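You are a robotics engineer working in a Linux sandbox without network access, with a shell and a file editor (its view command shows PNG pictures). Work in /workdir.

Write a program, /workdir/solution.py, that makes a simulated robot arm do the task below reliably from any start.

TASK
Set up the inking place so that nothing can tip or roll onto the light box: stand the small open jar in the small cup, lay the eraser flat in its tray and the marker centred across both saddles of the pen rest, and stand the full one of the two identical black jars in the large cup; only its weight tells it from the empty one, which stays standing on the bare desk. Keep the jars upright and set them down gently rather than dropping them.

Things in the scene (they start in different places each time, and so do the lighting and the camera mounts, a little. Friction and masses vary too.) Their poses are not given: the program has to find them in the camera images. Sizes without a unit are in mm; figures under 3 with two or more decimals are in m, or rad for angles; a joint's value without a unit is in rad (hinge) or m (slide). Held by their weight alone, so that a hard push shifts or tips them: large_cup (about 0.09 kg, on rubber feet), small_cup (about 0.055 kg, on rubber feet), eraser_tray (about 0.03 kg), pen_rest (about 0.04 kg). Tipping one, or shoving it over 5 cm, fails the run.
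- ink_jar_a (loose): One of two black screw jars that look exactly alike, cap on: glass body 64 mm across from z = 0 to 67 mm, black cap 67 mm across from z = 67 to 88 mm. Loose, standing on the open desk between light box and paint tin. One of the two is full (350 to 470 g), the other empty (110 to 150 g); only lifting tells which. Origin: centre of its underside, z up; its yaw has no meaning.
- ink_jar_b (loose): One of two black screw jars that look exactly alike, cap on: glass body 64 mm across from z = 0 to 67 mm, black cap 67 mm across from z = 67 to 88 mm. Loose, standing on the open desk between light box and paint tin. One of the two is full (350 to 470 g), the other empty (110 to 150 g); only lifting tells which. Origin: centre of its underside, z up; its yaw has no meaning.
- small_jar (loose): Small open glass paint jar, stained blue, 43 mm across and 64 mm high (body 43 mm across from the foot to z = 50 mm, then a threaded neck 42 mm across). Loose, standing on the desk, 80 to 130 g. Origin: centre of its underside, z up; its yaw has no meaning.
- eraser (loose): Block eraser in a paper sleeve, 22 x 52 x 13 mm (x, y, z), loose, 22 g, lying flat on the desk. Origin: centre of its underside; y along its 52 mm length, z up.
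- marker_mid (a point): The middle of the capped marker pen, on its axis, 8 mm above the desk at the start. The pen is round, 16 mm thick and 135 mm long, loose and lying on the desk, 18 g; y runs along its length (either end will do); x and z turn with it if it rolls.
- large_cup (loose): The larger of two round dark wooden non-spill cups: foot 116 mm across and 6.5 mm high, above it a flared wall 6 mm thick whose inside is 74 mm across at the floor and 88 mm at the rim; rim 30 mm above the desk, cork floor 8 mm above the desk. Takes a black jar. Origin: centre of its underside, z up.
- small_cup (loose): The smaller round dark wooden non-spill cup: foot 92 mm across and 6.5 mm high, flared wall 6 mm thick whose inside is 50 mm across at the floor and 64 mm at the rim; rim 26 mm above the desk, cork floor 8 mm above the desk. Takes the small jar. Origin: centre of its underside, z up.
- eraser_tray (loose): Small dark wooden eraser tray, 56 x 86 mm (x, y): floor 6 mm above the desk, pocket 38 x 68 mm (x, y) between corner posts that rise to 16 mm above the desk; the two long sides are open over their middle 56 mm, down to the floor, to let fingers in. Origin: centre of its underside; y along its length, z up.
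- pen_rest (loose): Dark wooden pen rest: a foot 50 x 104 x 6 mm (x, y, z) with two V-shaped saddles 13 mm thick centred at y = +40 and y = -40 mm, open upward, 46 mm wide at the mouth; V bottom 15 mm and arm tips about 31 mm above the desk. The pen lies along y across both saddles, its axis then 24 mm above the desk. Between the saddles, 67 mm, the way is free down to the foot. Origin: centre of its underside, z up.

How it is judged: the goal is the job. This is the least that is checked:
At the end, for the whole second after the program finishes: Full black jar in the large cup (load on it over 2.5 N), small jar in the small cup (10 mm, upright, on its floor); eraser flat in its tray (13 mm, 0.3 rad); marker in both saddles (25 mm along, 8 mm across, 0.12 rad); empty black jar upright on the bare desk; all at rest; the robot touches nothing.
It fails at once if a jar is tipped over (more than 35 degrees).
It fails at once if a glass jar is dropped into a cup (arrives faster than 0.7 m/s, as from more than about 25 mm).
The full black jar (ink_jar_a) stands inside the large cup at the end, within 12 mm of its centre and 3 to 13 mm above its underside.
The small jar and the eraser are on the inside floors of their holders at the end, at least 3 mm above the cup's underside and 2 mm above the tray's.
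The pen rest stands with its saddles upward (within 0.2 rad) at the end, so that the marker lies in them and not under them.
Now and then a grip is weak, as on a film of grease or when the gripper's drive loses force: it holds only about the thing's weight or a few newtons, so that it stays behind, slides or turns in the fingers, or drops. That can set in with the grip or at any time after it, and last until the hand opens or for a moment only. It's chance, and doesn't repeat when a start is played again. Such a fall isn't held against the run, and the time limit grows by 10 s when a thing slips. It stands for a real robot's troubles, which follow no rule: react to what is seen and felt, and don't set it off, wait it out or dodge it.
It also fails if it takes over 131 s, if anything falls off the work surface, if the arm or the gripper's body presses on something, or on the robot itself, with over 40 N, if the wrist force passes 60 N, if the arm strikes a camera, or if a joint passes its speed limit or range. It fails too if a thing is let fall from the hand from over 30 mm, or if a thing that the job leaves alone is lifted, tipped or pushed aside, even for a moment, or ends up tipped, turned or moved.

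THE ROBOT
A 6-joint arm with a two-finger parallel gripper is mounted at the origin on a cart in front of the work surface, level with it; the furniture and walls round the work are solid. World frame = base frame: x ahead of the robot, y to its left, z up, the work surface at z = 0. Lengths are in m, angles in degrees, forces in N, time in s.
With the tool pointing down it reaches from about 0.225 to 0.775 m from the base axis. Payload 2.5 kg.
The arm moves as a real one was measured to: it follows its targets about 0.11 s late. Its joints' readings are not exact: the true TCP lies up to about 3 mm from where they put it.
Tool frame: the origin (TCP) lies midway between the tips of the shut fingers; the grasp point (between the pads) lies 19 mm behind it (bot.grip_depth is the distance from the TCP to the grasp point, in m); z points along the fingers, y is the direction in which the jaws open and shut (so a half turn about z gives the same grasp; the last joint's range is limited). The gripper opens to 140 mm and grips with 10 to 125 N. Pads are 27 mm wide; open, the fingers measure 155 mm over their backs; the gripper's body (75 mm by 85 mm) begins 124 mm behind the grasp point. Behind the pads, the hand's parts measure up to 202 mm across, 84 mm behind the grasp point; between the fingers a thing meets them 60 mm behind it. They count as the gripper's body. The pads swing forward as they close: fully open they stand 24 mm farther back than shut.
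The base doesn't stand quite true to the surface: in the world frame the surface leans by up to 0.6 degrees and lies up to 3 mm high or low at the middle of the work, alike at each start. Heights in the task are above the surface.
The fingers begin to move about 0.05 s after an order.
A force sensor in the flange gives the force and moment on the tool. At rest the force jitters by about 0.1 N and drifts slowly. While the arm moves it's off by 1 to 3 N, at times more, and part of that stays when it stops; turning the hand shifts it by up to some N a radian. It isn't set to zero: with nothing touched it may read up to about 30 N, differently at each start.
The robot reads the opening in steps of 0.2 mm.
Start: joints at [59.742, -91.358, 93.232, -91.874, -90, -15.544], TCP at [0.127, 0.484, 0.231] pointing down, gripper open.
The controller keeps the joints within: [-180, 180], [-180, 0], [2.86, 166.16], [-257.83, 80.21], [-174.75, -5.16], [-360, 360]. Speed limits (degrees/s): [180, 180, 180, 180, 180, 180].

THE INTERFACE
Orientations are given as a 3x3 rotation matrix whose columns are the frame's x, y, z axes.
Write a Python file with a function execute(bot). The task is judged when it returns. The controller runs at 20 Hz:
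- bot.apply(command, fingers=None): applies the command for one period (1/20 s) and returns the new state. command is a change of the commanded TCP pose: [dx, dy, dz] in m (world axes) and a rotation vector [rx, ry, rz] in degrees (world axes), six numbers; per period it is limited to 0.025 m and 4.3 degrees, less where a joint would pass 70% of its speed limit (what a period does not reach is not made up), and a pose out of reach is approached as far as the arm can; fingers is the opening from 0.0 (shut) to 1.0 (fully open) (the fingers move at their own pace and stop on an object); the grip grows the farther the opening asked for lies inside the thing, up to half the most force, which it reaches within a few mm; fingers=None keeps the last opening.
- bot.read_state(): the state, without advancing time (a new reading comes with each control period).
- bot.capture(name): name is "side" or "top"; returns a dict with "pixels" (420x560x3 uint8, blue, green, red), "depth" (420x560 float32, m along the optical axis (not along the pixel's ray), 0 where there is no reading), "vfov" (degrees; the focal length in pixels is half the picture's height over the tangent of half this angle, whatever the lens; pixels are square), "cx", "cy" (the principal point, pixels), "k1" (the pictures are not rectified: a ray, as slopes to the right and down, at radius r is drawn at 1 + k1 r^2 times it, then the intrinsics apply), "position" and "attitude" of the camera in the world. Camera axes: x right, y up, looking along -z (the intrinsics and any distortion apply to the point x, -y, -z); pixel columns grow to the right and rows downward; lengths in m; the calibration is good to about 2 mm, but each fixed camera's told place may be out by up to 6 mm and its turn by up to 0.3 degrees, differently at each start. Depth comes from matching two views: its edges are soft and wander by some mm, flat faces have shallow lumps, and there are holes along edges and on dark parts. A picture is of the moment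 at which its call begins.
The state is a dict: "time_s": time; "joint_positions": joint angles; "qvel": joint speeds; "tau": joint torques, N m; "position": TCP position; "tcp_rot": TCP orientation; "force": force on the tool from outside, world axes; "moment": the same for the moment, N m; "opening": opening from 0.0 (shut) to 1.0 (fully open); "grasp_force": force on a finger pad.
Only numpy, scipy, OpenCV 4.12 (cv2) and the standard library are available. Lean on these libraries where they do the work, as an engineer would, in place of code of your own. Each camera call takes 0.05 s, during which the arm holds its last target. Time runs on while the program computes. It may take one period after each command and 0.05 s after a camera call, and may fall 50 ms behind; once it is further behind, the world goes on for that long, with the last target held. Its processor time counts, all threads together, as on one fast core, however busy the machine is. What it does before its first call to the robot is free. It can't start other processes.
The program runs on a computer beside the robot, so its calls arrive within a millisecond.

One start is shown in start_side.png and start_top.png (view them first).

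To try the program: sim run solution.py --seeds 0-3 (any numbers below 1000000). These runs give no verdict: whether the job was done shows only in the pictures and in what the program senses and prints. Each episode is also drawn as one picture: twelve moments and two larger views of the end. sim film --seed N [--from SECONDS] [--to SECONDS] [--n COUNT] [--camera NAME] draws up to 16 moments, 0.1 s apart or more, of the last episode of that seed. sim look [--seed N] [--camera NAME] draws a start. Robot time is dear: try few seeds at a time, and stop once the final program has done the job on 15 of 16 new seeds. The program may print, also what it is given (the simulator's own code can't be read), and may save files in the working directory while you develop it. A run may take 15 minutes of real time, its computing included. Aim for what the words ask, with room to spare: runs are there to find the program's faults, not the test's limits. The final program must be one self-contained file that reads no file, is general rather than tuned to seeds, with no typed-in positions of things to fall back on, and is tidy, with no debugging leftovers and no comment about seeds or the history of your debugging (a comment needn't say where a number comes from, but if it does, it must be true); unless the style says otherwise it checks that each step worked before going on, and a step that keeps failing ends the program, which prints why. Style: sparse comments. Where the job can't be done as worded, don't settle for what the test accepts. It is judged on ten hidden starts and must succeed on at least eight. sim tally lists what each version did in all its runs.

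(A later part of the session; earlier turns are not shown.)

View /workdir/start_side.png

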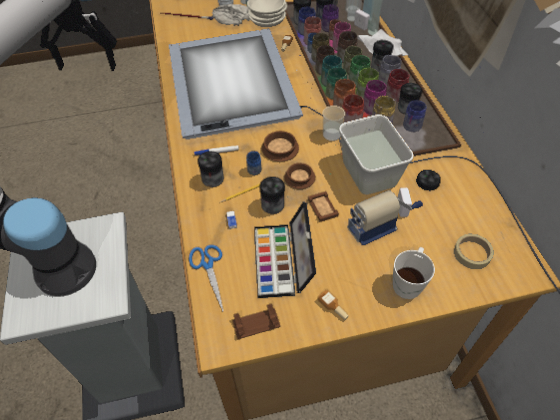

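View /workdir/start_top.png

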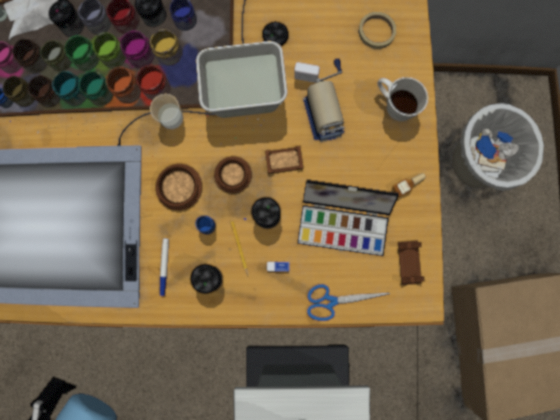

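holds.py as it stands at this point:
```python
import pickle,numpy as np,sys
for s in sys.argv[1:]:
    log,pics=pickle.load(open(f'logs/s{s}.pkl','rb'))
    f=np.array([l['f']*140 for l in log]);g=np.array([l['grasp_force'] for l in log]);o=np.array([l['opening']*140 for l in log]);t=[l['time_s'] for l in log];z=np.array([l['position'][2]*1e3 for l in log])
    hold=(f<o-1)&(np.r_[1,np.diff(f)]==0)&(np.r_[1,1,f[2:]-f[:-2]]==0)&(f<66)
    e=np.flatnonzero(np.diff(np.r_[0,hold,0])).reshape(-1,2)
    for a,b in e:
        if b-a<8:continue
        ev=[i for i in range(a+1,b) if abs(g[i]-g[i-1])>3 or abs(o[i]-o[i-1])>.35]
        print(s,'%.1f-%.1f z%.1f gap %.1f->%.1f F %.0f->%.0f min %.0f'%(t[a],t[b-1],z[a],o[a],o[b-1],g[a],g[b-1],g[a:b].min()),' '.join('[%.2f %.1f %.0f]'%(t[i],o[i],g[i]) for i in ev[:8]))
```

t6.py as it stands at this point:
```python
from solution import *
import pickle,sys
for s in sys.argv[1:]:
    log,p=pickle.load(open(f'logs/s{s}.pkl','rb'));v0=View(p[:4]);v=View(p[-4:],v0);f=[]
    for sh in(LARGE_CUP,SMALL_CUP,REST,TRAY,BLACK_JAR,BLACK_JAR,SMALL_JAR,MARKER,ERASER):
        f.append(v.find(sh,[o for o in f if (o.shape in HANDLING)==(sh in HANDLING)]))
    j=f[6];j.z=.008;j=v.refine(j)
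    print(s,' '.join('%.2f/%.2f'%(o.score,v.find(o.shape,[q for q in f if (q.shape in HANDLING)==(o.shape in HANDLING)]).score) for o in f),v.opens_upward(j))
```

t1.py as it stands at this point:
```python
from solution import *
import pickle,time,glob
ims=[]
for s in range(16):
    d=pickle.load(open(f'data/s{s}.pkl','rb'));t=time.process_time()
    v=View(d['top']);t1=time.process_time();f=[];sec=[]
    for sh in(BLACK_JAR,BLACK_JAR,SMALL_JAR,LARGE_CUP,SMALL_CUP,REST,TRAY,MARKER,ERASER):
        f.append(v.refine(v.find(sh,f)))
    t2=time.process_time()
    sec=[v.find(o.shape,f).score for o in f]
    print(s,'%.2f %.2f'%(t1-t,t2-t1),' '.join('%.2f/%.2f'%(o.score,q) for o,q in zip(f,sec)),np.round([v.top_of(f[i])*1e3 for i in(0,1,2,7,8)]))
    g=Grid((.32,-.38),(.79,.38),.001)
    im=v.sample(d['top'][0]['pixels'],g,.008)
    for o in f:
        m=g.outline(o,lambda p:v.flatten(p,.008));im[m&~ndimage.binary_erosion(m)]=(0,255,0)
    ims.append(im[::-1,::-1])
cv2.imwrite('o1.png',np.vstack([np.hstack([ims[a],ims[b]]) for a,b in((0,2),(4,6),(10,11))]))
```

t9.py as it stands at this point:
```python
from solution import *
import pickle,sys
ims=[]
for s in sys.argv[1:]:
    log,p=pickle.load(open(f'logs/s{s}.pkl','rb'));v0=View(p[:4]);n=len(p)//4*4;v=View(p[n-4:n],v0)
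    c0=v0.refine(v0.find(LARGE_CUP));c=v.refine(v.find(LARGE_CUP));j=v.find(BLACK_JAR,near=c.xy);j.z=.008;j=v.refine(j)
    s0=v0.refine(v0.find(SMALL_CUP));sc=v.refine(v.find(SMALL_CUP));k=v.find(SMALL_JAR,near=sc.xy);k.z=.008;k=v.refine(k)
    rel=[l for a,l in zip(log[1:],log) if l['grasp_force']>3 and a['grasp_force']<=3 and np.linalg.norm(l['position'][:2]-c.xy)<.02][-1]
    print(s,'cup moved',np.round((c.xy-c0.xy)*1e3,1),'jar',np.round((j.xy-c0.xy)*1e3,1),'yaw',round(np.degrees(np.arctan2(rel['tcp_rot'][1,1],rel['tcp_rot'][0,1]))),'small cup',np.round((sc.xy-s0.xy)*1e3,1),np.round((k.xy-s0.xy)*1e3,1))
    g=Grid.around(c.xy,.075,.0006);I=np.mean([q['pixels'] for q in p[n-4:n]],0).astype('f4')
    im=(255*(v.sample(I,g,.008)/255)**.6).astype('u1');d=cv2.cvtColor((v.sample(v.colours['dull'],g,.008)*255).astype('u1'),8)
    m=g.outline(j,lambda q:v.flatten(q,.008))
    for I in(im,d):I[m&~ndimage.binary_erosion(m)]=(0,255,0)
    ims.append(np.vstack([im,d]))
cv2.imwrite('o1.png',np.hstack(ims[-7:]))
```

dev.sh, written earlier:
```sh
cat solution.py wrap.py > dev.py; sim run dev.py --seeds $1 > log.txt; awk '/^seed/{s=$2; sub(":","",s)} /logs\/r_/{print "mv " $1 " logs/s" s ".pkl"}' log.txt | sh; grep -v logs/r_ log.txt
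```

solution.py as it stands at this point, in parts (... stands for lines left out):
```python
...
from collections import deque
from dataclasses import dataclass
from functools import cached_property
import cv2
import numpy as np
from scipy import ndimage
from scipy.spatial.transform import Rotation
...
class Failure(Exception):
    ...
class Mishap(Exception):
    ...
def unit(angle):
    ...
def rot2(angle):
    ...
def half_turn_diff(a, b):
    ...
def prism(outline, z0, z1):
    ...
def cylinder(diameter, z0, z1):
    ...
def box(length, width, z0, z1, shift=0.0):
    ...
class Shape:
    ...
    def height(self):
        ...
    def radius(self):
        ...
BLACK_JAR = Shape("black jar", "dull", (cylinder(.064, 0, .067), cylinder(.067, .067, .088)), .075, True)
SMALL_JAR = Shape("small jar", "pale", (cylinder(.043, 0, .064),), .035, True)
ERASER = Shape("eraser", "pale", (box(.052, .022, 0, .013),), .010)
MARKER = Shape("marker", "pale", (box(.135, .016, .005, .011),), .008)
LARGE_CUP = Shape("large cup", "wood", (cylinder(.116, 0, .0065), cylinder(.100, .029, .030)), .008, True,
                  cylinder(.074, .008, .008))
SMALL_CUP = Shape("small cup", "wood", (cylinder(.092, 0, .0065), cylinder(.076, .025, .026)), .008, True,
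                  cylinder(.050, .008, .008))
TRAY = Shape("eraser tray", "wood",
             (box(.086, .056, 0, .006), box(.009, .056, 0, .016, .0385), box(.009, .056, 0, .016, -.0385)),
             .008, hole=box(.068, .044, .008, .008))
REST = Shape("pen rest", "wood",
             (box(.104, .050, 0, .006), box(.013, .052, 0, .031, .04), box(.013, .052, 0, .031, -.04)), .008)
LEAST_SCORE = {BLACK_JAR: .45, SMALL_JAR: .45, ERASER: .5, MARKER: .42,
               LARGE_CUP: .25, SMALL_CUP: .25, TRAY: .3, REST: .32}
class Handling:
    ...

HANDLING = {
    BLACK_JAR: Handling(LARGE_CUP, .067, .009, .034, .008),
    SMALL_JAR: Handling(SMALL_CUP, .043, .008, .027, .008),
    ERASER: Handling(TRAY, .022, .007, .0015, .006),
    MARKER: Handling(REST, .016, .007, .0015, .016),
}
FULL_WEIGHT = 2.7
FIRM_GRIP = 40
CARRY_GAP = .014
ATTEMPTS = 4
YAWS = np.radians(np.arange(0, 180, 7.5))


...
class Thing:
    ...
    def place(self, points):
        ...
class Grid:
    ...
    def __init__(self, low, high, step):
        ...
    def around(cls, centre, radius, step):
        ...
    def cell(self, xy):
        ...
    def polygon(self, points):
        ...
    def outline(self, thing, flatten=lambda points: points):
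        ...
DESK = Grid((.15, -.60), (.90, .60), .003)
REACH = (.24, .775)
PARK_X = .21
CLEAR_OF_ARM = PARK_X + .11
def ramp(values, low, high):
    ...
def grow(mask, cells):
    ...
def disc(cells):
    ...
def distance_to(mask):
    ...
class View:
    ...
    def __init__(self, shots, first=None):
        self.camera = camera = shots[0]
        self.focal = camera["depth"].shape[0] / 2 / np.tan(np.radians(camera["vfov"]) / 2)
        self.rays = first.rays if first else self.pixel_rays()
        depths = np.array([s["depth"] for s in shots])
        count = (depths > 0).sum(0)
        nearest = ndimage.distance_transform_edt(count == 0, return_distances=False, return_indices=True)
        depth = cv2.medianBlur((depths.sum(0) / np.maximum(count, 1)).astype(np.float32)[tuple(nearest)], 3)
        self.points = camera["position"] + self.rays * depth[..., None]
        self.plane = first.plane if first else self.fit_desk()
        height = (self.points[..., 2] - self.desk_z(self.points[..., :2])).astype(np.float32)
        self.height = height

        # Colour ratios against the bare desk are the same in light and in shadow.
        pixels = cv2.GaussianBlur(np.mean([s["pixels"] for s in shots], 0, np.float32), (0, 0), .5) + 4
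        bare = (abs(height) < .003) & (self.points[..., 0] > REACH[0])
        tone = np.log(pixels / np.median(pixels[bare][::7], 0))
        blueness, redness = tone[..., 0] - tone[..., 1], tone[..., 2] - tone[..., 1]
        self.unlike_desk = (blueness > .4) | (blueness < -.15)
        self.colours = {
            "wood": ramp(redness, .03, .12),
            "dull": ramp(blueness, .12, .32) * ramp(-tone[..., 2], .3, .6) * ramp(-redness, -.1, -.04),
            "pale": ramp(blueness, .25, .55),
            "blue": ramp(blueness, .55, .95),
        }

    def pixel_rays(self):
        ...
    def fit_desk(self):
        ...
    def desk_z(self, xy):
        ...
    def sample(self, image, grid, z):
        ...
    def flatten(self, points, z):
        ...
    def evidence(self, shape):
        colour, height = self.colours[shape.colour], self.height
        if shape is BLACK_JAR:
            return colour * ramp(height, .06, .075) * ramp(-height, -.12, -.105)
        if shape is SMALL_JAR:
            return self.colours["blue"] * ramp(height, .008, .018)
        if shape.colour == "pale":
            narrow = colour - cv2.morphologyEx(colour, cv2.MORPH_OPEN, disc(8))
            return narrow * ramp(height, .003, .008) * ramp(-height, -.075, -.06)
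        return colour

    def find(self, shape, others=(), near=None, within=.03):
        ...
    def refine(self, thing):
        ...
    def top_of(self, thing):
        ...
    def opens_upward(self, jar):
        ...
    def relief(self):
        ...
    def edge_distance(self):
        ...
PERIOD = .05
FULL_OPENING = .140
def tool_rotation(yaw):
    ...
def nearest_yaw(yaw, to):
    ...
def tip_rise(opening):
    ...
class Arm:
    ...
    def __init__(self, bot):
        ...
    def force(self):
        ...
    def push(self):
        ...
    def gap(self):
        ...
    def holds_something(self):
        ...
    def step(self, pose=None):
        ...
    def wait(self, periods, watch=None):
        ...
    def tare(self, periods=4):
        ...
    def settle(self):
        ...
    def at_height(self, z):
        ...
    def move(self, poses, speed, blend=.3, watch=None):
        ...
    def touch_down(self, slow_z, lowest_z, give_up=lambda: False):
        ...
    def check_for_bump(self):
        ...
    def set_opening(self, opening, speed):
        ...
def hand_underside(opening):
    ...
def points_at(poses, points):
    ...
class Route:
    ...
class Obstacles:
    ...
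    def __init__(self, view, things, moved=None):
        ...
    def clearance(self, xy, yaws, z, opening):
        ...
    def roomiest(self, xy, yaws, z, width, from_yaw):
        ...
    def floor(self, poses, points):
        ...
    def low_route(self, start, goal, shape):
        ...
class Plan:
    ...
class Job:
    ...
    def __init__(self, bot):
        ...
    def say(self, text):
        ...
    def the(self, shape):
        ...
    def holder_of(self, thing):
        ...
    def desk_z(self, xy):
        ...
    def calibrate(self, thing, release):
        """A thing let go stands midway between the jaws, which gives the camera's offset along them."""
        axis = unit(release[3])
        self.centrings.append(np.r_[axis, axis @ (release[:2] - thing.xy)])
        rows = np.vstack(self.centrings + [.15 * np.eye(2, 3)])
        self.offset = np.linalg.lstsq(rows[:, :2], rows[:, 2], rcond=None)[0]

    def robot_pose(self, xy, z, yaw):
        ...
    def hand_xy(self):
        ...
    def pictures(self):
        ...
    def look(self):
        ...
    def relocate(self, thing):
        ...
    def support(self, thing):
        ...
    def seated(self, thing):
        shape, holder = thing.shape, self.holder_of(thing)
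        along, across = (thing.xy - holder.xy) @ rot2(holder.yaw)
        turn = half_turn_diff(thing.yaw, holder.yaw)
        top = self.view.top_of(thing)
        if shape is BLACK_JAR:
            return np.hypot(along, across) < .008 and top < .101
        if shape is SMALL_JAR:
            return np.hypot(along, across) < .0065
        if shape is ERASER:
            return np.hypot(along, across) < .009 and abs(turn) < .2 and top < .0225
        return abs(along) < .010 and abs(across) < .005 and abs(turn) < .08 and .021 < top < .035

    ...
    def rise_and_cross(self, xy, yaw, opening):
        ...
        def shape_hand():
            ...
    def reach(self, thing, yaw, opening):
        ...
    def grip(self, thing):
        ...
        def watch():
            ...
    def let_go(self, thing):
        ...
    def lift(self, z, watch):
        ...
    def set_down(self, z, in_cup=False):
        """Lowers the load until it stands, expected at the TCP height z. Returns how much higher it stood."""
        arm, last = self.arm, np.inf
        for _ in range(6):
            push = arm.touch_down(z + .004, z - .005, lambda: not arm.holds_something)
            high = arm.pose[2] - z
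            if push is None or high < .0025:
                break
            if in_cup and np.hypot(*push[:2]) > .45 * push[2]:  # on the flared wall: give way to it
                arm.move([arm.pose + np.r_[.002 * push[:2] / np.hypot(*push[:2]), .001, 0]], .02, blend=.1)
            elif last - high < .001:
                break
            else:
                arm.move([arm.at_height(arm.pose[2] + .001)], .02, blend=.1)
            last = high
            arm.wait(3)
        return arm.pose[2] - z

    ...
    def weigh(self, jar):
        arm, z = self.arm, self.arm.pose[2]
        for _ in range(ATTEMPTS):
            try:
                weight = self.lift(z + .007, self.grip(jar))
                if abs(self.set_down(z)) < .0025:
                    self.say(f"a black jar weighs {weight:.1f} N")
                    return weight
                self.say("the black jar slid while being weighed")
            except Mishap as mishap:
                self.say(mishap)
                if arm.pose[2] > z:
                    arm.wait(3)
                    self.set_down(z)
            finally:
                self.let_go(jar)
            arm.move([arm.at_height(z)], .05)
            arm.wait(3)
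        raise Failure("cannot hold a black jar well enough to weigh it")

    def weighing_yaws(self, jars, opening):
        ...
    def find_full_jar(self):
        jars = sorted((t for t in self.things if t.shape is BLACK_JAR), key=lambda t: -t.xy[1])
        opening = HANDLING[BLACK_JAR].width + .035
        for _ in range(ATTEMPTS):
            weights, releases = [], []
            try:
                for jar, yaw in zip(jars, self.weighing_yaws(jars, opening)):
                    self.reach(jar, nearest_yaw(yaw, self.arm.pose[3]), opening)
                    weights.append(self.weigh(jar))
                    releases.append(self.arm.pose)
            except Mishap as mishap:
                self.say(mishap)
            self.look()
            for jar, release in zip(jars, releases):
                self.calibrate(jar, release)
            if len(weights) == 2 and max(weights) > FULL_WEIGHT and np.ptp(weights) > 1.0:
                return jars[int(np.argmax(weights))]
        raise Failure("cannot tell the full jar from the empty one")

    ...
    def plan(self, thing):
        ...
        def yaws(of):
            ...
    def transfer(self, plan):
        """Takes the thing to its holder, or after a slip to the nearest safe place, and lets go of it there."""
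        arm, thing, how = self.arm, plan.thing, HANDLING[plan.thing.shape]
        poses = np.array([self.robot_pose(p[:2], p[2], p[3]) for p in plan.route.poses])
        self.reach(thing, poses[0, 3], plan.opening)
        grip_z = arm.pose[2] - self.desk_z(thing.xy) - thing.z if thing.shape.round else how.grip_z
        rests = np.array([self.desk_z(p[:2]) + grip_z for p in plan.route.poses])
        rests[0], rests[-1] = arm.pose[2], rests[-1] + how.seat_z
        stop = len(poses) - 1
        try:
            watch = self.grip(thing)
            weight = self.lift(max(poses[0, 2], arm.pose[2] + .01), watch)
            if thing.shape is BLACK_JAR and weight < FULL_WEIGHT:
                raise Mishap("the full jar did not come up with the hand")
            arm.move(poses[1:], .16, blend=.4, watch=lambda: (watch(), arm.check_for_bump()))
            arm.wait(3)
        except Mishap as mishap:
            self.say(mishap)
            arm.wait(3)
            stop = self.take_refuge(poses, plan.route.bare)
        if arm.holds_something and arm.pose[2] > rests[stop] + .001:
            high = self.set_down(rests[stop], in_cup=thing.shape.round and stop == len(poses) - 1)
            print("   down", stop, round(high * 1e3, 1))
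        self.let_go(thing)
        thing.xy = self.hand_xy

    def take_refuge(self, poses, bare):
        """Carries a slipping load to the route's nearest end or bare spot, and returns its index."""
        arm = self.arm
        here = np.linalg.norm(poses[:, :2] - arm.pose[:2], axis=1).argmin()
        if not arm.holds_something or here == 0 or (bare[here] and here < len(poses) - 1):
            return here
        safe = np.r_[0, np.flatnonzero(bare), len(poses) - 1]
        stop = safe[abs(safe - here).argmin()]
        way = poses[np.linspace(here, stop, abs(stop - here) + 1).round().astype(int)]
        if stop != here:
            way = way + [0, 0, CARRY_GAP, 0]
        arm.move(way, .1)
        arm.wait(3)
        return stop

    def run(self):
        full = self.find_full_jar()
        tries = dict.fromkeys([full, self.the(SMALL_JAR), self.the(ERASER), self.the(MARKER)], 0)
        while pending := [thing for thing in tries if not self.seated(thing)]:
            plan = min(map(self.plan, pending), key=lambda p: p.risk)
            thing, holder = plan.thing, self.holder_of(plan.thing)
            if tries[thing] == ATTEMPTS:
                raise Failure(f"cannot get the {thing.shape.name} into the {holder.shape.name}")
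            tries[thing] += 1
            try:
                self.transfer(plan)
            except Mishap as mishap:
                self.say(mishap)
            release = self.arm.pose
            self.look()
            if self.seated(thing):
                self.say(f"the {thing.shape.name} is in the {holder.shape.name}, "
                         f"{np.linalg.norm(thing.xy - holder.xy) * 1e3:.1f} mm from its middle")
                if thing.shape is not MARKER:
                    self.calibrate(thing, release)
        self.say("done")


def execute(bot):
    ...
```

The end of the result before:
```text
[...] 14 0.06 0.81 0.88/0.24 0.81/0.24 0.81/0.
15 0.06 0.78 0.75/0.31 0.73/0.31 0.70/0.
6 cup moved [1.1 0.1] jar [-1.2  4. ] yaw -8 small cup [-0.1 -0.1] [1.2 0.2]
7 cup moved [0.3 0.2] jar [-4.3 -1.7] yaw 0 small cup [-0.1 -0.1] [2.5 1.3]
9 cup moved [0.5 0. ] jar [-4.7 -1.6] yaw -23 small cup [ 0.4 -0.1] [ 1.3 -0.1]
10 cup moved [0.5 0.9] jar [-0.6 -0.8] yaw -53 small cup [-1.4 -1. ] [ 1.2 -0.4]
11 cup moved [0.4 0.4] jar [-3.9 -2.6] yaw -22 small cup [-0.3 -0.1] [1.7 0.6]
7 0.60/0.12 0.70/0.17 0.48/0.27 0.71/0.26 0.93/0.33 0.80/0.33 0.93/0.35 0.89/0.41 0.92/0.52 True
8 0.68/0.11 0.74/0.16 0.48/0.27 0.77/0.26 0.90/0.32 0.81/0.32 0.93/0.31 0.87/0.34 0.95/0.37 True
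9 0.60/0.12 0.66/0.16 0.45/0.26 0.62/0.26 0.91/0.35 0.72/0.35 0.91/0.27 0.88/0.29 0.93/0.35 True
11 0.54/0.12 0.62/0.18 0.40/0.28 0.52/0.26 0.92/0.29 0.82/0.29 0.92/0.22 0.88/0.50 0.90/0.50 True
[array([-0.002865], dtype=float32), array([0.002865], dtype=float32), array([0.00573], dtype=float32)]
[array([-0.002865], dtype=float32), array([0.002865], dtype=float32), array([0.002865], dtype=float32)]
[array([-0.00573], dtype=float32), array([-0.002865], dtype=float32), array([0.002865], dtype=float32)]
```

```bash
cd /workdir; python3 - <<'E'
s=open('solution.py').read()
def R(a,b):
    global s
    assert s.count(a)==1,(s.count(a),a)
    s=s.replace(a,b)
R('''        self.centrings.append(np.r_[axis, axis @ (release[:2] - thing.xy)])
        rows = np.vstack(self.centrings + [.15 * np.eye(2, 3)])
''','''        trust = .5 if thing.shape is BLACK_JAR else 1  # held by its cap, it may hang askew
        self.centrings.append(trust * np.r_[axis, axis @ (release[:2] - thing.xy)])
        rows = np.vstack(self.centrings + [.08 * np.eye(2, 3)])
''')
R("< .008 and top < .101","< .0095 and top < .101")
R("across) < .0065","across) < .007")
R('''        self.say("done")''','''        print("   offset", self.offset)
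        self.say("done")''')
open('solution.py','w').write(s)
E
time bash dev.sh 12-17; python3 holds.py 12 13 14 15 16 17 | grep '\['
```

```text
seed 12: ran (73.7 s, 3.05 s of it while the program computed)
  peaks (forces smoothed over 0.04 s; joint_speed as a share of its limit): {'wrist_N': 18.51, 'joint_speed': 0.46}
  printed:
      6.7 s: a black jar weighs 4.0 N
     13.4 s: a black jar weighs 2.3 N
       down 40 1.0
     27.3 s: the small jar is in the small cup, 0.9 mm from its middle
       down 40 1.2
     39.2 s: the black jar is in the large cup, 4.9 mm from its middle
       down 40 -0.3
     54.6 s: the eraser is in the eraser tray, 1.5 mm from its middle
       down 40 -0.9
     71.8 s: the marker is in the pen rest, 2.1 mm from its middle
       offset [-0.00057981 -0.00326474]
     71.8 s: done
seed 13: ran (74.64 s, 2.99 s of it while the program computed)
  peaks (forces smoothed over 0.04 s; joint_speed as a share of its limit): {'wrist_N': 14.92, 'joint_speed': 0.45}
  printed:
      6.5 s: a black jar weighs 4.6 N
     13.2 s: a black jar weighs 2.1 N
       down 40 0.8
     28.2 s: the small jar is in the small cup, 1.5 mm from its middle
       down 40 0.6
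     43.3 s: the eraser is in the eraser tray, 1.2 mm from its middle
       down 40 0.7
     55.7 s: the black jar is in the large cup, 2.1 mm from its middle
       down 40 0.9
     72.7 s: the marker is in the pen rest, 1.4 mm from its middle
       offset [-0.00368345 -0.00200811]
     72.7 s: done
seed 14: ran (72.95 s, 3.05 s of it while the program computed)
  peaks (forces smoothed over 0.04 s; joint_speed as a share of its limit): {'wrist_N': 9.86, 'joint_speed': 0.46}
  printed:
      6.8 s: a black jar weighs 2.7 N
     13.4 s: a black jar weighs 4.8 N
       down 40 1.0
     29.8 s: the eraser is in the eraser tray, 0.2 mm from its middle
       down 40 1.9
     42.0 s: the small jar is in the small cup, 2.2 mm from its middle
       down 40 2.1
     54.7 s: the black jar is in the large cup, 3.3 mm from its middle
       down 40 0.1
     71.0 s: the marker is in the pen rest, 2.1 mm from its middle
       offset [ 0.00233794 -0.00606864]
     71.0 s: done
seed 15: ran (70.78 s, 3.08 s of it while the program computed)
  peaks (forces smoothed over 0.04 s; joint_speed as a share of its limit): {'wrist_N': 9.65, 'joint_speed': 0.45}
  printed:
      6.6 s: a black jar weighs 1.7 N
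     13.4 s: a black jar weighs 3.9 N
       down 40 1.4
     29.0 s: the eraser is in the eraser tray, 1.1 mm from its middle
       down 40 1.5
     40.2 s: the small jar is in the small cup, 0.3 mm from its middle
       down 40 2.0
     52.5 s: the black jar is in the large cup, 5.0 mm from its middle
       down 40 1.1
     68.9 s: the marker is in the pen rest, 0.6 mm from its middle
       offset [ 0.000979   -0.00319052]
     68.9 s: done
seed 16: ran (74.75 s, 3.0 s of it while the program computed)
  peaks (forces smoothed over 0.04 s; joint_speed as a share of its limit): {'wrist_N': 12.65, 'joint_speed': 0.46}
  printed:
      5.1 s: the grip on the black jar is weak
      8.5 s: a black jar weighs 5.3 N
     15.2 s: a black jar weighs 1.5 N
       down 40 1.1
     29.6 s: the black jar is in the large cup, 5.0 mm from its middle
       down 40 2.0
     43.5 s: the eraser is in the eraser tray, 2.6 mm from its middle
       down 40 0.6
     56.4 s: the small jar is in the small cup, 0.8 mm from its middle
       down 40 -1.1
     72.8 s: the marker is in the pen rest, 1.1 mm from its middle
       offset [0.00289662 0.00528822]
     72.8 s: done
seed 17: ran (72.01 s, 2.86 s of it while the program computed)
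  peaks (forces smoothed over 0.04 s; joint_speed as a share of its limit): {'wrist_N': 20.48, 'joint_speed': 0.46}
  printed:
      6.7 s: a black jar weighs 1.9 N
     13.2 s: a black jar weighs 3.8 N
       down 40 1.8
     27.8 s: the black jar is in the large cup, 3.0 mm from its middle
       down 40 0.9
     41.9 s: the eraser is in the eraser tray, 1.7 mm from its middle
       down 40 2.0
     54.2 s: the small jar is in the small cup, 1.8 mm from its middle
       down 40 1.0
    Stopped: the pen rest is out of sight or has fallen over
seed 12 drawn, picture: /workdir/pics/film_36_12.png
seed 13 drawn, picture: /workdir/pics/film_36_13.png
seed 14 drawn, picture: /workdir/pics/film_36_14.png
seed 15 drawn, picture: /workdir/pics/film_36_15.png
seed 16 drawn, picture: /workdir/pics/film_36_16.png
seed 17 drawn, picture: /workdir/pics/film_36_17.png
6 run

real	3m33.940s
user	0m0.043s
sys	0m0.012s
```

```bash
cd /workdir; cat > t10.py <<'E'
import pickle,numpy as np
for s in range(2,18):
    log,_=pickle.load(open(f'logs/s{s}.pkl','rb'))
    F=np.array([l['force'][2] for l in log]);T=np.array([l['tau'] for l in log]);P=np.array([l['position'] for l in log]);cz=np.array([l['c'][2] for l in log]);f=np.array([l['f']*140 for l in log]);G=np.array([l['grasp_force'] for l in log])
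    e=np.flatnonzero(np.diff(np.r_[0,abs(f-58)<.01,0])).reshape(-1,2);o=[]
    for a,b in e:
        up=np.flatnonzero(cz[a:b]>1e-6)
        if not len(up):continue
        i=a+up[0]
        while cz[i]>1e-7:i+=1
        if i+8>b or G[i+7]<40:continue
        j=a
        while f[j-1]>=f[j] and not(f[j-1]==f[j] and f[j]>80):j-=1
        base=slice(j-3,j+1);hold=slice(i+3,i+8);after=slice(b+4,b+10)
        short=b-i<30
        dn=slice(i+9,i+14)
        dT=T[hold].mean(0)-T[base].mean(0)
        q=np.radians(log[i]['joint_positions']);r=P[i,0]*np.cos(q[0])+P[i,1]*np.sin(q[0])
        o.append('%.1f %s tau %.1f'%(F[base].mean()-F[hold].mean(),'dn %.1f aft %.1f'%(F[after].mean()-F[dn].mean(),F[after].mean()-F[hold].mean()) if short else '',-dT[1]/r))
    print(s,' | '.join(o))
E
python3 t10.py
```

View /workdir/pics/film_36_17.png

```text
2 2.2 dn 1.0 aft 1.0 tau 1.0 | 4.5 dn 3.6 aft 4.1 tau 3.2 | 4.9  tau 2.6
3 1.8 dn -1.2 aft 2.4 tau 0.8 | 5.0 dn 3.5 aft 4.0 tau 3.6 | 1.7 dn 1.2 aft 1.5 tau 0.9 | 4.7 dn 3.3 aft 3.4 tau 3.6 | -1.9  tau -3.1
4 2.1 dn 2.4 aft 2.3 tau 0.9 | 4.5 dn 3.8 aft 4.4 tau 3.2 | 4.2  tau 1.3
5 5.0 dn 4.1 aft 5.0 tau 3.2 | 1.6 dn 1.1 aft 1.3 tau 0.9 | 3.7  tau 1.4
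6 3.5 dn 3.4 aft 4.0 tau 3.4 | 1.1 dn 0.8 aft 0.2 tau 0.5 | 4.7  tau 2.9
7 3.7 dn 3.8 aft 3.8 tau 3.4 | 1.9 dn 1.6 aft 2.1 tau 0.6 | 4.8  tau 2.1
8 5.2 dn 3.7 aft 3.8 tau 4.1 | 1.7 dn 0.9 aft 1.0 tau 0.7 | 5.3  tau 3.4
9 4.1 dn 3.3 aft 3.4 tau 3.3 | 1.3 dn 0.6 aft 0.7 tau 0.6 | 4.1  tau 2.8
10 1.7 dn 1.1 aft 1.7 tau 1.0 | 5.3 dn 3.9 aft 3.9 tau 3.5 | 4.8  tau 3.0
11 3.8 dn 3.1 aft 3.1 tau 3.2 | 0.9 dn 1.1 aft 0.8 tau 0.4 | 3.4  tau 1.8
12 4.0 dn 3.7 aft 4.4 tau 3.8 | 2.3 dn 1.7 aft 2.1 tau 0.6 | 3.6  tau 3.4
13 4.6 dn 3.6 aft 3.9 tau 3.5 | 2.1 dn 2.4 aft 2.6 tau 0.4 | 4.0  tau 2.6
14 2.7 dn 1.2 aft 1.8 tau 0.8 | 4.8 dn 3.9 aft 4.3 tau 3.6 | 4.8  tau 3.0
15 1.7 dn 1.7 aft 1.7 tau 0.6 | 3.9 dn 2.8 aft 2.7 tau 3.3 | 5.1  tau 2.8
16 5.3 dn 4.3 aft 4.4 tau 3.5 | 1.5 dn 0.9 aft 0.8 tau 0.7 | 5.9  tau 3.1
17 1.9 dn 0.3 aft 0.9 tau 0.9 | 3.8 dn 3.2 aft 3.1 tau 3.6 | 3.9  tau 3.3
```

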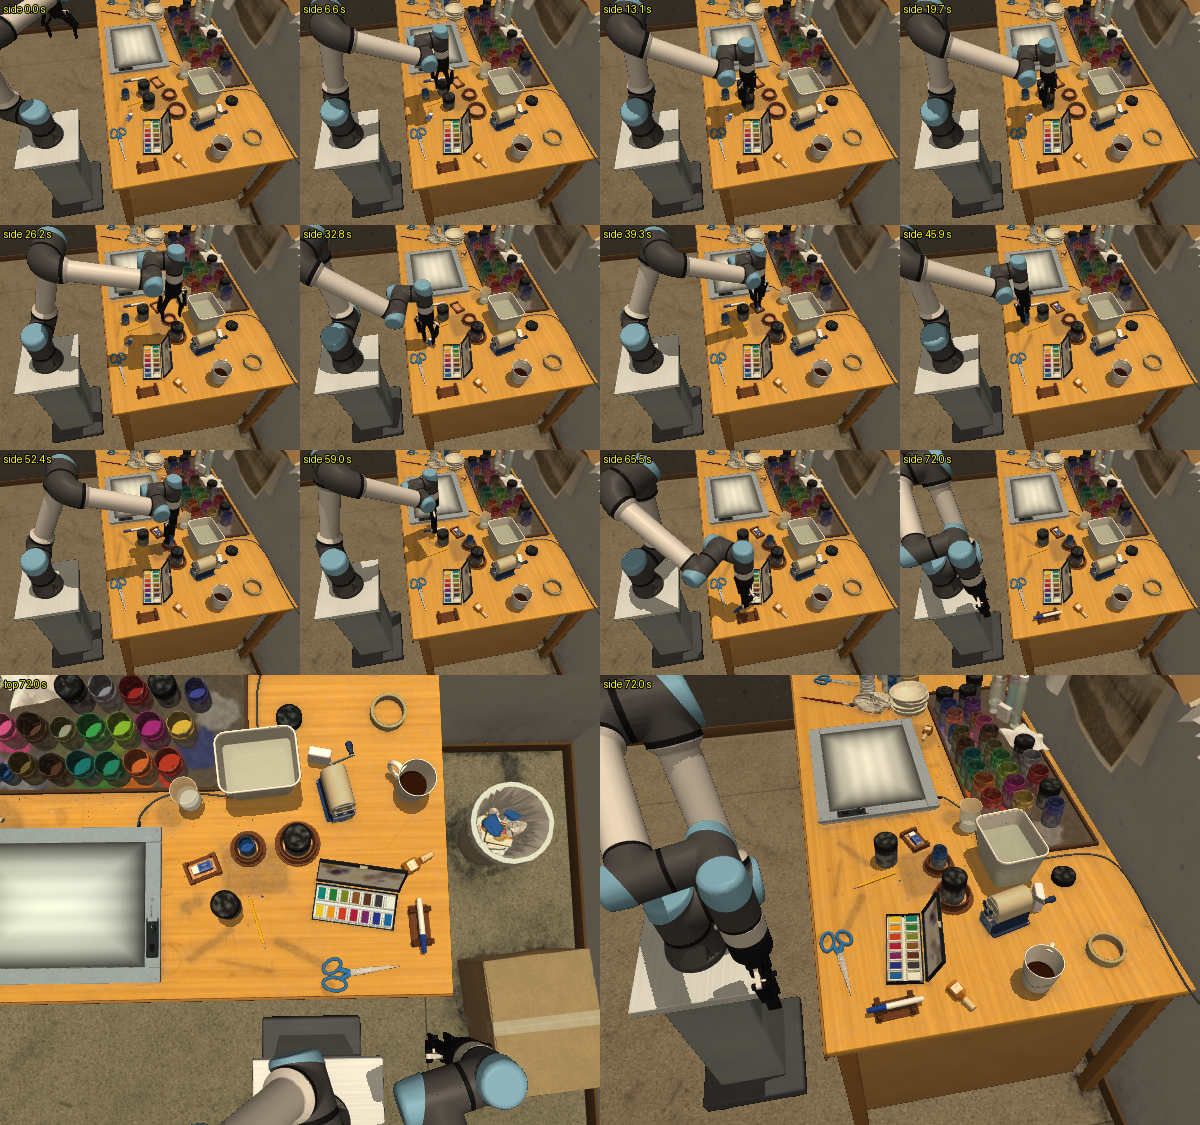

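```bash
cd /workdir; python3 - <<'E'
s=open('solution.py').read()
def R(a,b):
    global s
    assert s.count(a)==1,(s.count(a),a)
    s=s.replace(a,b)
R('''        return colour

''','''        if shape is REST:  # bridges the marker lying on it
            return cv2.morphologyEx(colour, cv2.MORPH_CLOSE, disc(6))
        return colour

''')
R("REST: .32","REST: .45")
open('solution.py','w').write(s)
E
python3 t6.py 2 3 4 5 7 8 9 11 12 13 14 15 16 17; OMP_NUM_THREADS=1 python3 t1.py | cut -d' ' -f1,9,10 | xargs
cat > t9.py <<'E'
from solution import *
import pickle,sys
ims=[]
def cap(v,j):
    m=(v.height>j.z+.078)&(np.linalg.norm(v.points[...,:2]-j.xy,axis=-1)<.05);return v.points[m][:,:2].mean(0)
for s in sys.argv[1:]:
    log,p=pickle.load(open(f'logs/s{s}.pkl','rb'));v0=View(p[:4]);n=len(p)//4*4;v=View(p[n-4:n],v0)
    c0=v0.refine(v0.find(LARGE_CUP));j=v.find(BLACK_JAR,near=c0.xy);j.z=.008;j=v.refine(j)
    a=v0.refine(v0.find(BLACK_JAR));b=v0.refine(v0.find(BLACK_JAR,[a]))
    rel=[l for a_,l in zip(log[1:],log) if l['grasp_force']>40 and a_['grasp_force']<=40 and np.linalg.norm(l['position'][:2]-c0.xy)<.02][-1]
    print(s,'sil',np.round((j.xy-c0.xy)*1e3,1),'cap',np.round((cap(v,j)-c0.xy)*1e3,1),'desk cap-sil',np.round((cap(v0,a)-a.xy)*1e3,1),np.round((cap(v0,b)-b.xy)*1e3,1),round(np.degrees(np.arctan2(rel['tcp_rot'][1,1],rel['tcp_rot'][0,1]))),round(rel['opening']*140,1))
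    g=Grid.around(c0.xy,.075,.0006);I=np.mean([q['pixels'] for q in p[n-4:n]],0).astype('f4')
    im=(255*(v.sample(I,g,.008)/255)**.6).astype('u1');d=cv2.cvtColor((v.sample(v.colours['dull'],g,.008)*255).astype('u1'),8);o=im.copy()
    m=g.outline(j,lambda q:v.flatten(q,.008))
    for I in(im,d):I[m&~ndimage.binary_erosion(m)]=(0,255,0)
    ims.append(np.vstack([o,im,d]))
cv2.imwrite('o1.png',np.hstack(ims[-7:]))
E
python3 t9.py 2 3 4 5 7 8 9 11 12 13 14 15 16 17
```

View /workdir/o1.png

```text
2 0.57/0.12 0.62/0.17 0.82/0.52 0.55/0.25 0.93/0.27 0.82/0.27 0.93/0.23 0.88/0.30 0.92/0.46 True
3 0.61/0.13 0.67/0.16 0.81/0.43 0.50/0.27 0.94/0.25 0.82/0.25 0.92/0.25 0.85/0.32 0.89/0.39 True
4 0.65/0.12 0.74/0.18 0.79/0.52 0.56/0.26 0.90/0.30 0.84/0.30 0.93/0.23 0.90/0.36 0.95/0.43 True
5 0.60/0.13 0.67/0.16 0.69/0.49 0.65/0.27 0.87/0.33 0.87/0.33 0.93/0.28 0.88/0.27 0.91/0.35 True
7 0.60/0.12 0.70/0.17 0.84/0.43 0.71/0.26 0.93/0.33 0.80/0.33 0.93/0.35 0.89/0.41 0.92/0.52 True
8 0.68/0.11 0.74/0.16 0.72/0.46 0.77/0.26 0.90/0.32 0.81/0.32 0.93/0.31 0.87/0.34 0.95/0.37 True
9 0.60/0.12 0.66/0.16 0.81/0.46 0.62/0.26 0.91/0.35 0.72/0.35 0.91/0.27 0.88/0.29 0.93/0.35 True
11 0.54/0.12 0.62/0.18 0.79/0.55 0.52/0.26 0.92/0.29 0.82/0.29 0.92/0.22 0.88/0.50 0.90/0.50 True
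12 0.56/0.12 0.62/0.17 0.78/0.51 0.44/0.26 0.91/0.32 0.83/0.32 0.91/0.22 0.89/0.31 0.91/0.40 True
13 0.54/0.11 0.65/0.16 0.79/0.45 0.55/0.24 0.88/0.23 0.76/0.23 0.83/0.21 0.87/0.33 0.91/0.41 True
14 0.51/0.12 0.54/0.17 0.78/0.49 0.46/0.26 0.90/0.25 0.89/0.25 0.92/0.24 0.87/0.32 0.92/0.42 True
15 0.60/0.12 0.66/0.17 0.81/0.46 0.52/0.26 0.86/0.31 0.70/0.31 0.75/0.28 0.86/0.43 0.94/0.43 True
16 0.62/0.11 0.71/0.17 0.81/0.45 0.70/0.25 0.91/0.34 0.84/0.34 0.92/0.22 0.88/0.41 0.92/0.47 True
17 0.54/0.11 0.57/0.14 0.59/0.34 0.45/0.19 0.93/0.26 0.79/0.26 0.77/0.23 0.80/0.28 0.92/0.30 True
0 0.84/0.55 0.53/0.27 1 0.84/0.43 0.43/0.25 2 0.85/0.52 0.55/0.25 3 0.86/0.43 0.47/0.27 4 0.81/0.52 0.51/0.26 5 0.70/0.49 0.64/0.27 6 0.84/0.46 0.53/0.24 7 0.87/0.43 0.71/0.26 8 0.75/0.46 0.76/0.26 9 0.85/0.45 0.62/0.26 10 0.84/0.44 0.42/0.23 11 0.84/0.55 0.51/0.26 12 0.82/0.51 0.41/0.26 13 0.83/0.45 0.55/0.24 14 0.82/0.48 0.46/0.26 15 0.85/0.46 0.46/0.26
2 sil [-1.4  1.2] cap [-0.6  1.2] desk cap-sil [-0.3 -0.6] [-1.2  3.2] -105 63.4
3 sil [-0.8 -1.8] cap [-2.7 -1.3] desk cap-sil [-0.7 -0.6] [-1.2  0.4] -15 62.7
4 sil [-3.6 -1.6] cap [-2.4  0.5] desk cap-sil [-0.7 -1.1] [1.3 0.6] 60 63.6
5 sil [-2.3 -0.8] cap [-2.1 -1.9] desk cap-sil [-0.8 -0.1] [-1. -2.] -105 64.4
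7 sil [-4.3 -1.7] cap [-2.8 -0.8] desk cap-sil [-1.6 -1. ] [-1.5  1.7] 0 64.4
8 sil [-3.5 -0.1] cap [-2.5  0.9] desk cap-sil [-1.  -1.7] [1.8 0.2] 0 64.4
9 sil [-4.6 -1.6] cap [-2.7 -0.3] desk cap-sil [-1.7 -2.1] [-0.3  2.2] -22 65.1
11 sil [-3.8 -2.6] cap [-1.5 -1.4] desk cap-sil [-0.7 -0.8] [ 0.5 -0.8] -22 64.7
12 sil [-2.6 -0.9] cap [-2.3 -2.7] desk cap-sil [-1.1 -1.6] [-0.8 -1. ] -105 64.4
13 sil [-1.6  0.1] cap [-2.1 -1.2] desk cap-sil [-0.7 -0.7] [1.4 1. ] -23 64.7
14 sil [-2.6 -0.1] cap [-3.3 -2.1] desk cap-sil [-2.1 -2.1] [-1.1 -0.5] -30 63.4
15 sil [-3.1 -1.5] cap [-3.7 -2.3] desk cap-sil [-1.9  1.7] [-0.5 -1.6] -15 64.7
16 sil [-3.6 -2.4] cap [-2.4 -4.1] desk cap-sil [-1.2 -2.1] [-1.3  2.2] -105 64.4
17 sil [-2.5  0.1] cap [-1.7  0.7] desk cap-sil [-0.4 -0.7] [-0.7  0.1] 8 64.6
```

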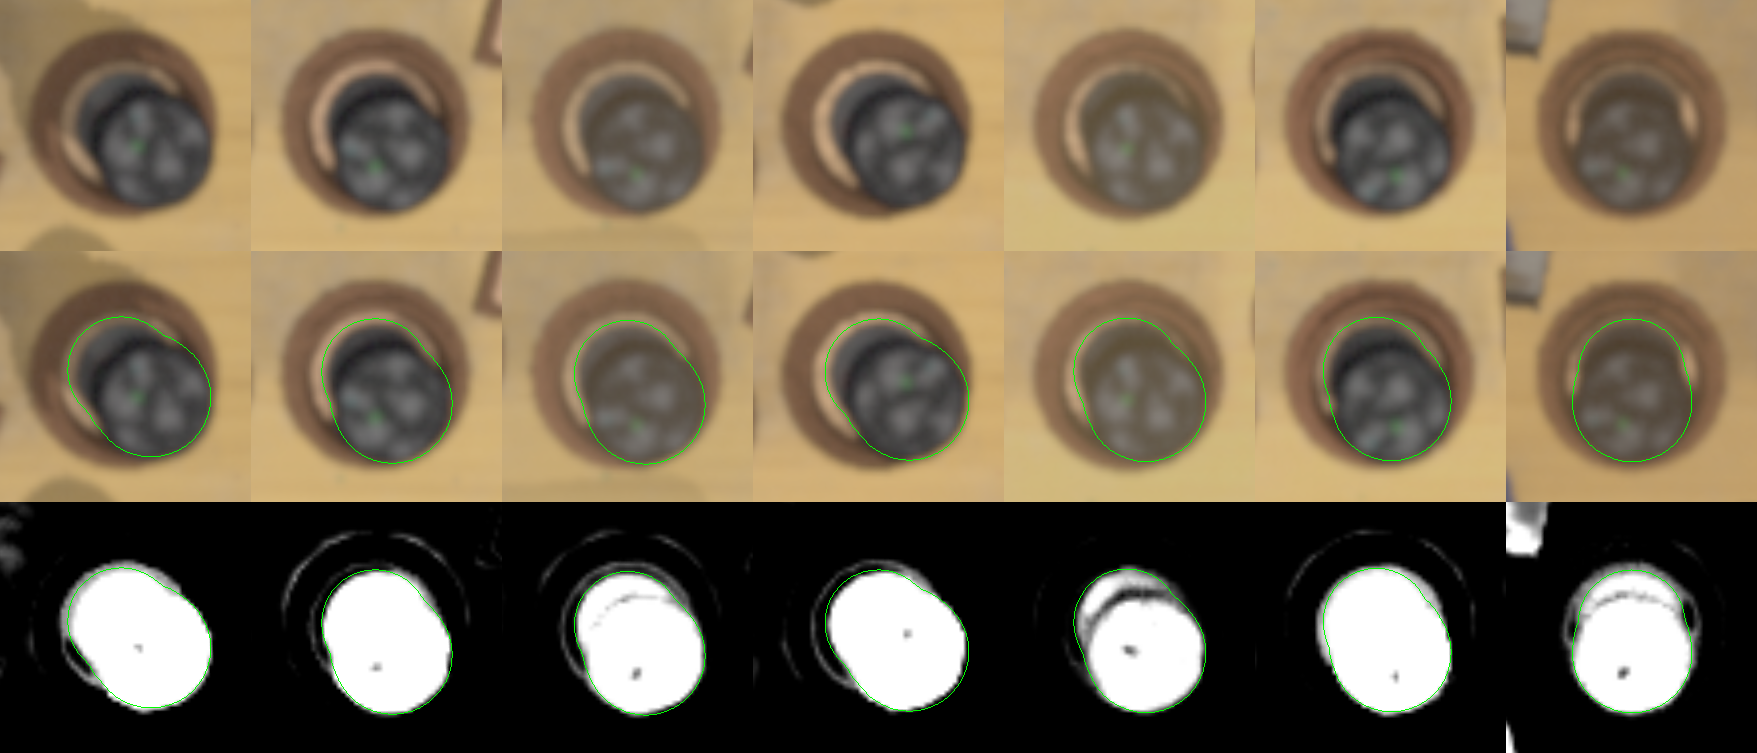

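```bash
cd /workdir; python3 - <<'E'
s=open('solution.py').read()
def R(a,b):
    global s
    assert s.count(a)==1,(s.count(a),a)
    s=s.replace(a,b)
R(" * ramp(-redness, -.1, -.04)","")
R('''            return cv2.morphologyEx(colour, cv2.MORPH_CLOSE, disc(6))''','''            return np.maximum(colour, cv2.morphologyEx(colour, cv2.MORPH_CLOSE, disc(6)) * ramp(height, .016, .02))''')
R('''        self.colours = {
            "wood": ramp(redness, .03, .12),''','''        in_reach = np.linalg.norm(self.points[..., :2], axis=-1) < REACH[1]
        wood = np.median(redness[in_reach & (redness > .04) & (height > .004) & (height < .035)])
        self.colours = {
            "wood": ramp(redness, .22 * wood, .8 * wood),''')
R('''if thing.shape is not MARKER:''','''if thing.shape in (SMALL_JAR, ERASER):''')
R("FULL_WEIGHT = 2.7","FULL_WEIGHT = 2.5")
R('''                if abs(self.set_down(z)) < .0025:
                    self.say(f"a black jar weighs {weight:.1f} N")
                    return weight
                self.say("the black jar slid while being weighed")
            except Mishap as mishap:
                self.say(mishap)
                if arm.pose[2] > z:
                    arm.wait(3)
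                    self.set_down(z)
            finally:
                self.let_go(jar)
''','''            except Mishap as mishap:
                self.say(mishap)
                weight = None
            hung_free = arm.pose[2] > z and abs(self.set_down(z)) < .0025
            self.let_go(jar)
            if weight is not None and hung_free:
                weight += arm.wait(4)[2] / 2  # the sensor's zero is taken both before and after
                self.say(f"a black jar weighs {weight:.1f} N")
                return weight
''')
R('''        arm, last = self.arm, np.inf
''','''        arm, last = self.arm, np.inf
        arm.wait(3)
''')
R('''watch=lambda: (watch(), arm.check_for_bump()))
            arm.wait(3)
''','''watch=lambda: (watch(), arm.check_for_bump()))
''')
R('''        arm.move(way, .1)
        arm.wait(3)
''','''        arm.move(way, .1)
''')
open('solution.py','w').write(s)
E
python3 t6.py 2 3 4 5 7 8 9 11 12 13 14 15 16 17; OMP_NUM_THREADS=1 python3 t1.py | cut -d' ' -f1,7-10 
cat > inj.py <<'E'

_transfer = Job.transfer
_n = {}
def transfer(self, plan):
    sh = plan.thing.shape; k = _n[sh] = _n.get(sh, 0) + 1
    arm = self.arm; bot = arm.bot; p0 = plan.route.poses
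    if MODE.get(sh) and k == 1:
        kind, val = MODE[sh]
        if kind == 'shift':
            plan.route.poses[:, :2] += np.linspace(0, 1, 41)[:, None] * val
        else:
            at = p0[val, :2] + self.offset; st = {'n': 0}
            class B:
                def apply(s, c, f):
                    if st['n'] < kind and (st['n'] or (arm.state['grasp_force'] > 40 and np.linalg.norm(arm.state['position'][:2] - at) < .01 and arm.state['position'][2] > p0[val, 2] - .008)):
                        st['n'] += 1; f = (HANDLING[sh].width + .004) / .14
                        if st['n'] == 1: print('   inject', arm.state['time_s'], arm.state['position'])
                    return bot.apply(c, f)
            arm.bot = B()
    try: _transfer(self, plan)
    finally: arm.bot = bot
Job.transfer = transfer
E
cat > inj.sh <<'E'
(cat solution.py; echo "MODE=$2"; cat inj.py wrap.py) > dev$1.py; sim run dev$1.py --seeds $1 > log$1.txt; awk '/^seed/{s=$2; sub(":","",s)} /^ *logs\/r_/{print "mv " $1 " logs/s" s ".pkl"}' log$1.txt | sh; grep -v logs/r_ log$1.txt
E
bash inj.sh 18 "{SMALL_JAR:('shift',[.006,.002]),BLACK_JAR:('shift',[-.003,.008]),MARKER:(5,22)}"; bash inj.sh 19 "{SMALL_JAR:(3,12),ERASER:(5,18)}"
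```

```text
2 0.56/0.12 0.61/0.17 0.71/0.26 0.54/0.25 0.94/0.27 0.82/0.27 0.93/0.23 0.88/0.30 0.92/0.46 True
3 0.60/0.12 0.66/0.16 0.72/0.26 0.49/0.26 0.94/0.25 0.82/0.25 0.92/0.25 0.85/0.32 0.89/0.39 True
4 0.61/0.12 0.71/0.17 0.76/0.27 0.51/0.25 0.94/0.30 0.84/0.30 0.93/0.23 0.90/0.36 0.95/0.43 True
5 0.61/0.12 0.65/0.17 0.76/0.27 0.63/0.26 0.88/0.33 0.87/0.33 0.93/0.28 0.88/0.27 0.91/0.35 True
7 0.56/0.12 0.66/0.17 0.72/0.26 0.65/0.25 0.93/0.33 0.80/0.33 0.93/0.35 0.89/0.41 0.92/0.52 True
8 0.64/0.11 0.71/0.17 0.75/0.24 0.70/0.25 0.92/0.32 0.81/0.32 0.93/0.31 0.87/0.34 0.95/0.37 True
9 0.55/0.11 0.61/0.16 0.69/0.24 0.55/0.25 0.92/0.35 0.72/0.35 0.91/0.27 0.88/0.29 0.93/0.35 True
11 0.54/0.12 0.62/0.18 0.70/0.28 0.52/0.26 0.92/0.29 0.82/0.29 0.92/0.22 0.88/0.50 0.90/0.50 True
12 0.57/0.12 0.64/0.17 0.71/0.27 0.46/0.26 0.92/0.32 0.83/0.32 0.91/0.22 0.89/0.31 0.91/0.40 True
13 0.56/0.12 0.67/0.16 0.72/0.27 0.58/0.25 0.88/0.23 0.76/0.23 0.83/0.21 0.87/0.33 0.91/0.41 True
14 0.53/0.12 0.56/0.17 0.68/0.27 0.49/0.26 0.90/0.25 0.89/0.25 0.92/0.24 0.87/0.32 0.92/0.42 True
15 0.61/0.12 0.66/0.17 0.72/0.29 0.52/0.26 0.86/0.31 0.70/0.31 0.75/0.28 0.86/0.43 0.94/0.43 True
16 0.59/0.11 0.66/0.17 0.71/0.25 0.66/0.24 0.92/0.34 0.84/0.34 0.92/0.22 0.88/0.41 0.92/0.47 True
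17 0.64/0.10 0.66/0.15 0.64/0.22 0.58/0.20 0.92/0.27 0.79/0.27 0.77/0.23 0.80/0.28 0.92/0.30 True
0 0.67/0.12 0.68/0.17 0.83/0.27 0.52/0.27
1 0.66/0.12 0.69/0.17 0.83/0.26 0.43/0.25
2 0.69/0.11 0.68/0.17 0.83/0.26 0.52/0.25
3 0.71/0.12 0.72/0.16 0.85/0.26 0.47/0.26
4 0.66/0.12 0.73/0.18 0.88/0.29 0.50/0.26
5 0.70/0.12 0.71/0.17 0.84/0.27 0.60/0.26
6 0.64/0.12 0.70/0.17 0.87/0.28 0.63/0.26
7 0.69/0.11 0.70/0.17 0.83/0.25 0.62/0.25
8 0.72/0.11 0.74/0.17 0.85/0.24 0.69/0.25
9 0.64/0.11 0.64/0.16 0.81/0.23 0.51/0.25
10 0.62/0.10 0.63/0.15 0.86/0.25 0.48/0.24
11 0.69/0.12 0.70/0.18 0.83/0.28 0.50/0.26
12 0.66/0.12 0.67/0.17 0.85/0.28 0.43/0.26
13 0.69/0.11 0.71/0.16 0.84/0.26 0.57/0.25
14 0.67/0.12 0.65/0.17 0.82/0.27 0.48/0.26
15 0.62/0.13 0.66/0.18 0.87/0.36 0.47/0.26
seed 18: ran (84.9 s, 3.3 s of it while the program computed)
  peaks (forces smoothed over 0.04 s; joint_speed as a share of its limit): {'wrist_N': 16.18, 'joint_speed': 0.53}
  printed:
      7.7 s: a black jar weighs 5.2 N
     14.7 s: a black jar weighs 1.0 N
       down 40 2.0
     28.9 s: the small jar is in the small cup, 5.6 mm from its middle
       down 40 1.9
     41.2 s: the black jar is in the large cup, 5.7 mm from its middle
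       down 40 0.3
     56.4 s: the eraser is in the eraser tray, 0.2 mm from its middle
       inject 66.9333 [0.4580033  0.05336771 0.02527575]
     67.0 s: the marker slipped in the fingers
       down 40 0.6
     83.1 s: the marker is in the pen rest, 1.7 mm from its middle
       offset [-0.00164026 -0.00551188]
     83.1 s: done
seed 18 drawn, picture: /workdir/pics/film_37_18.png
1 run
seed 19: ran (103.02 s, 4.52 s of it while the program computed)
  peaks (forces smoothed over 0.04 s; joint_speed as a share of its limit): {'wrist_N': 15.72, 'joint_speed': 0.55}
  printed:
      7.9 s: a black jar weighs 2.0 N
     14.9 s: a black jar weighs 4.2 N
       inject 22.3333 [0.57465633 0.1508383  0.04877466]
     22.4 s: the small jar slipped in the fingers
       down 17 24.0
       inject 35.4083 [0.5476809  0.08571699 0.01513665]
     35.5 s: the eraser slipped in the fingers
       down 22 11.7
       down 40 0.6
     51.9 s: the eraser is in the eraser tray, 2.4 mm from its middle
     56.5 s: the small jar slipped in the fingers
       down 0 0.4
       down 40 1.1
     71.5 s: the small jar is in the small cup, 0.8 mm from its middle
       down 40 1.7
     84.4 s: the black jar is in the large cup, 4.6 mm from its middle
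       down 40 0.0
    101.2 s: the marker is in the pen rest, 1.7 mm from its middle
       offset [-0.00365761 -0.00365814]
    101.2 s: done
seed 19 drawn, picture: /workdir/pics/film_38_19.png
1 run
```

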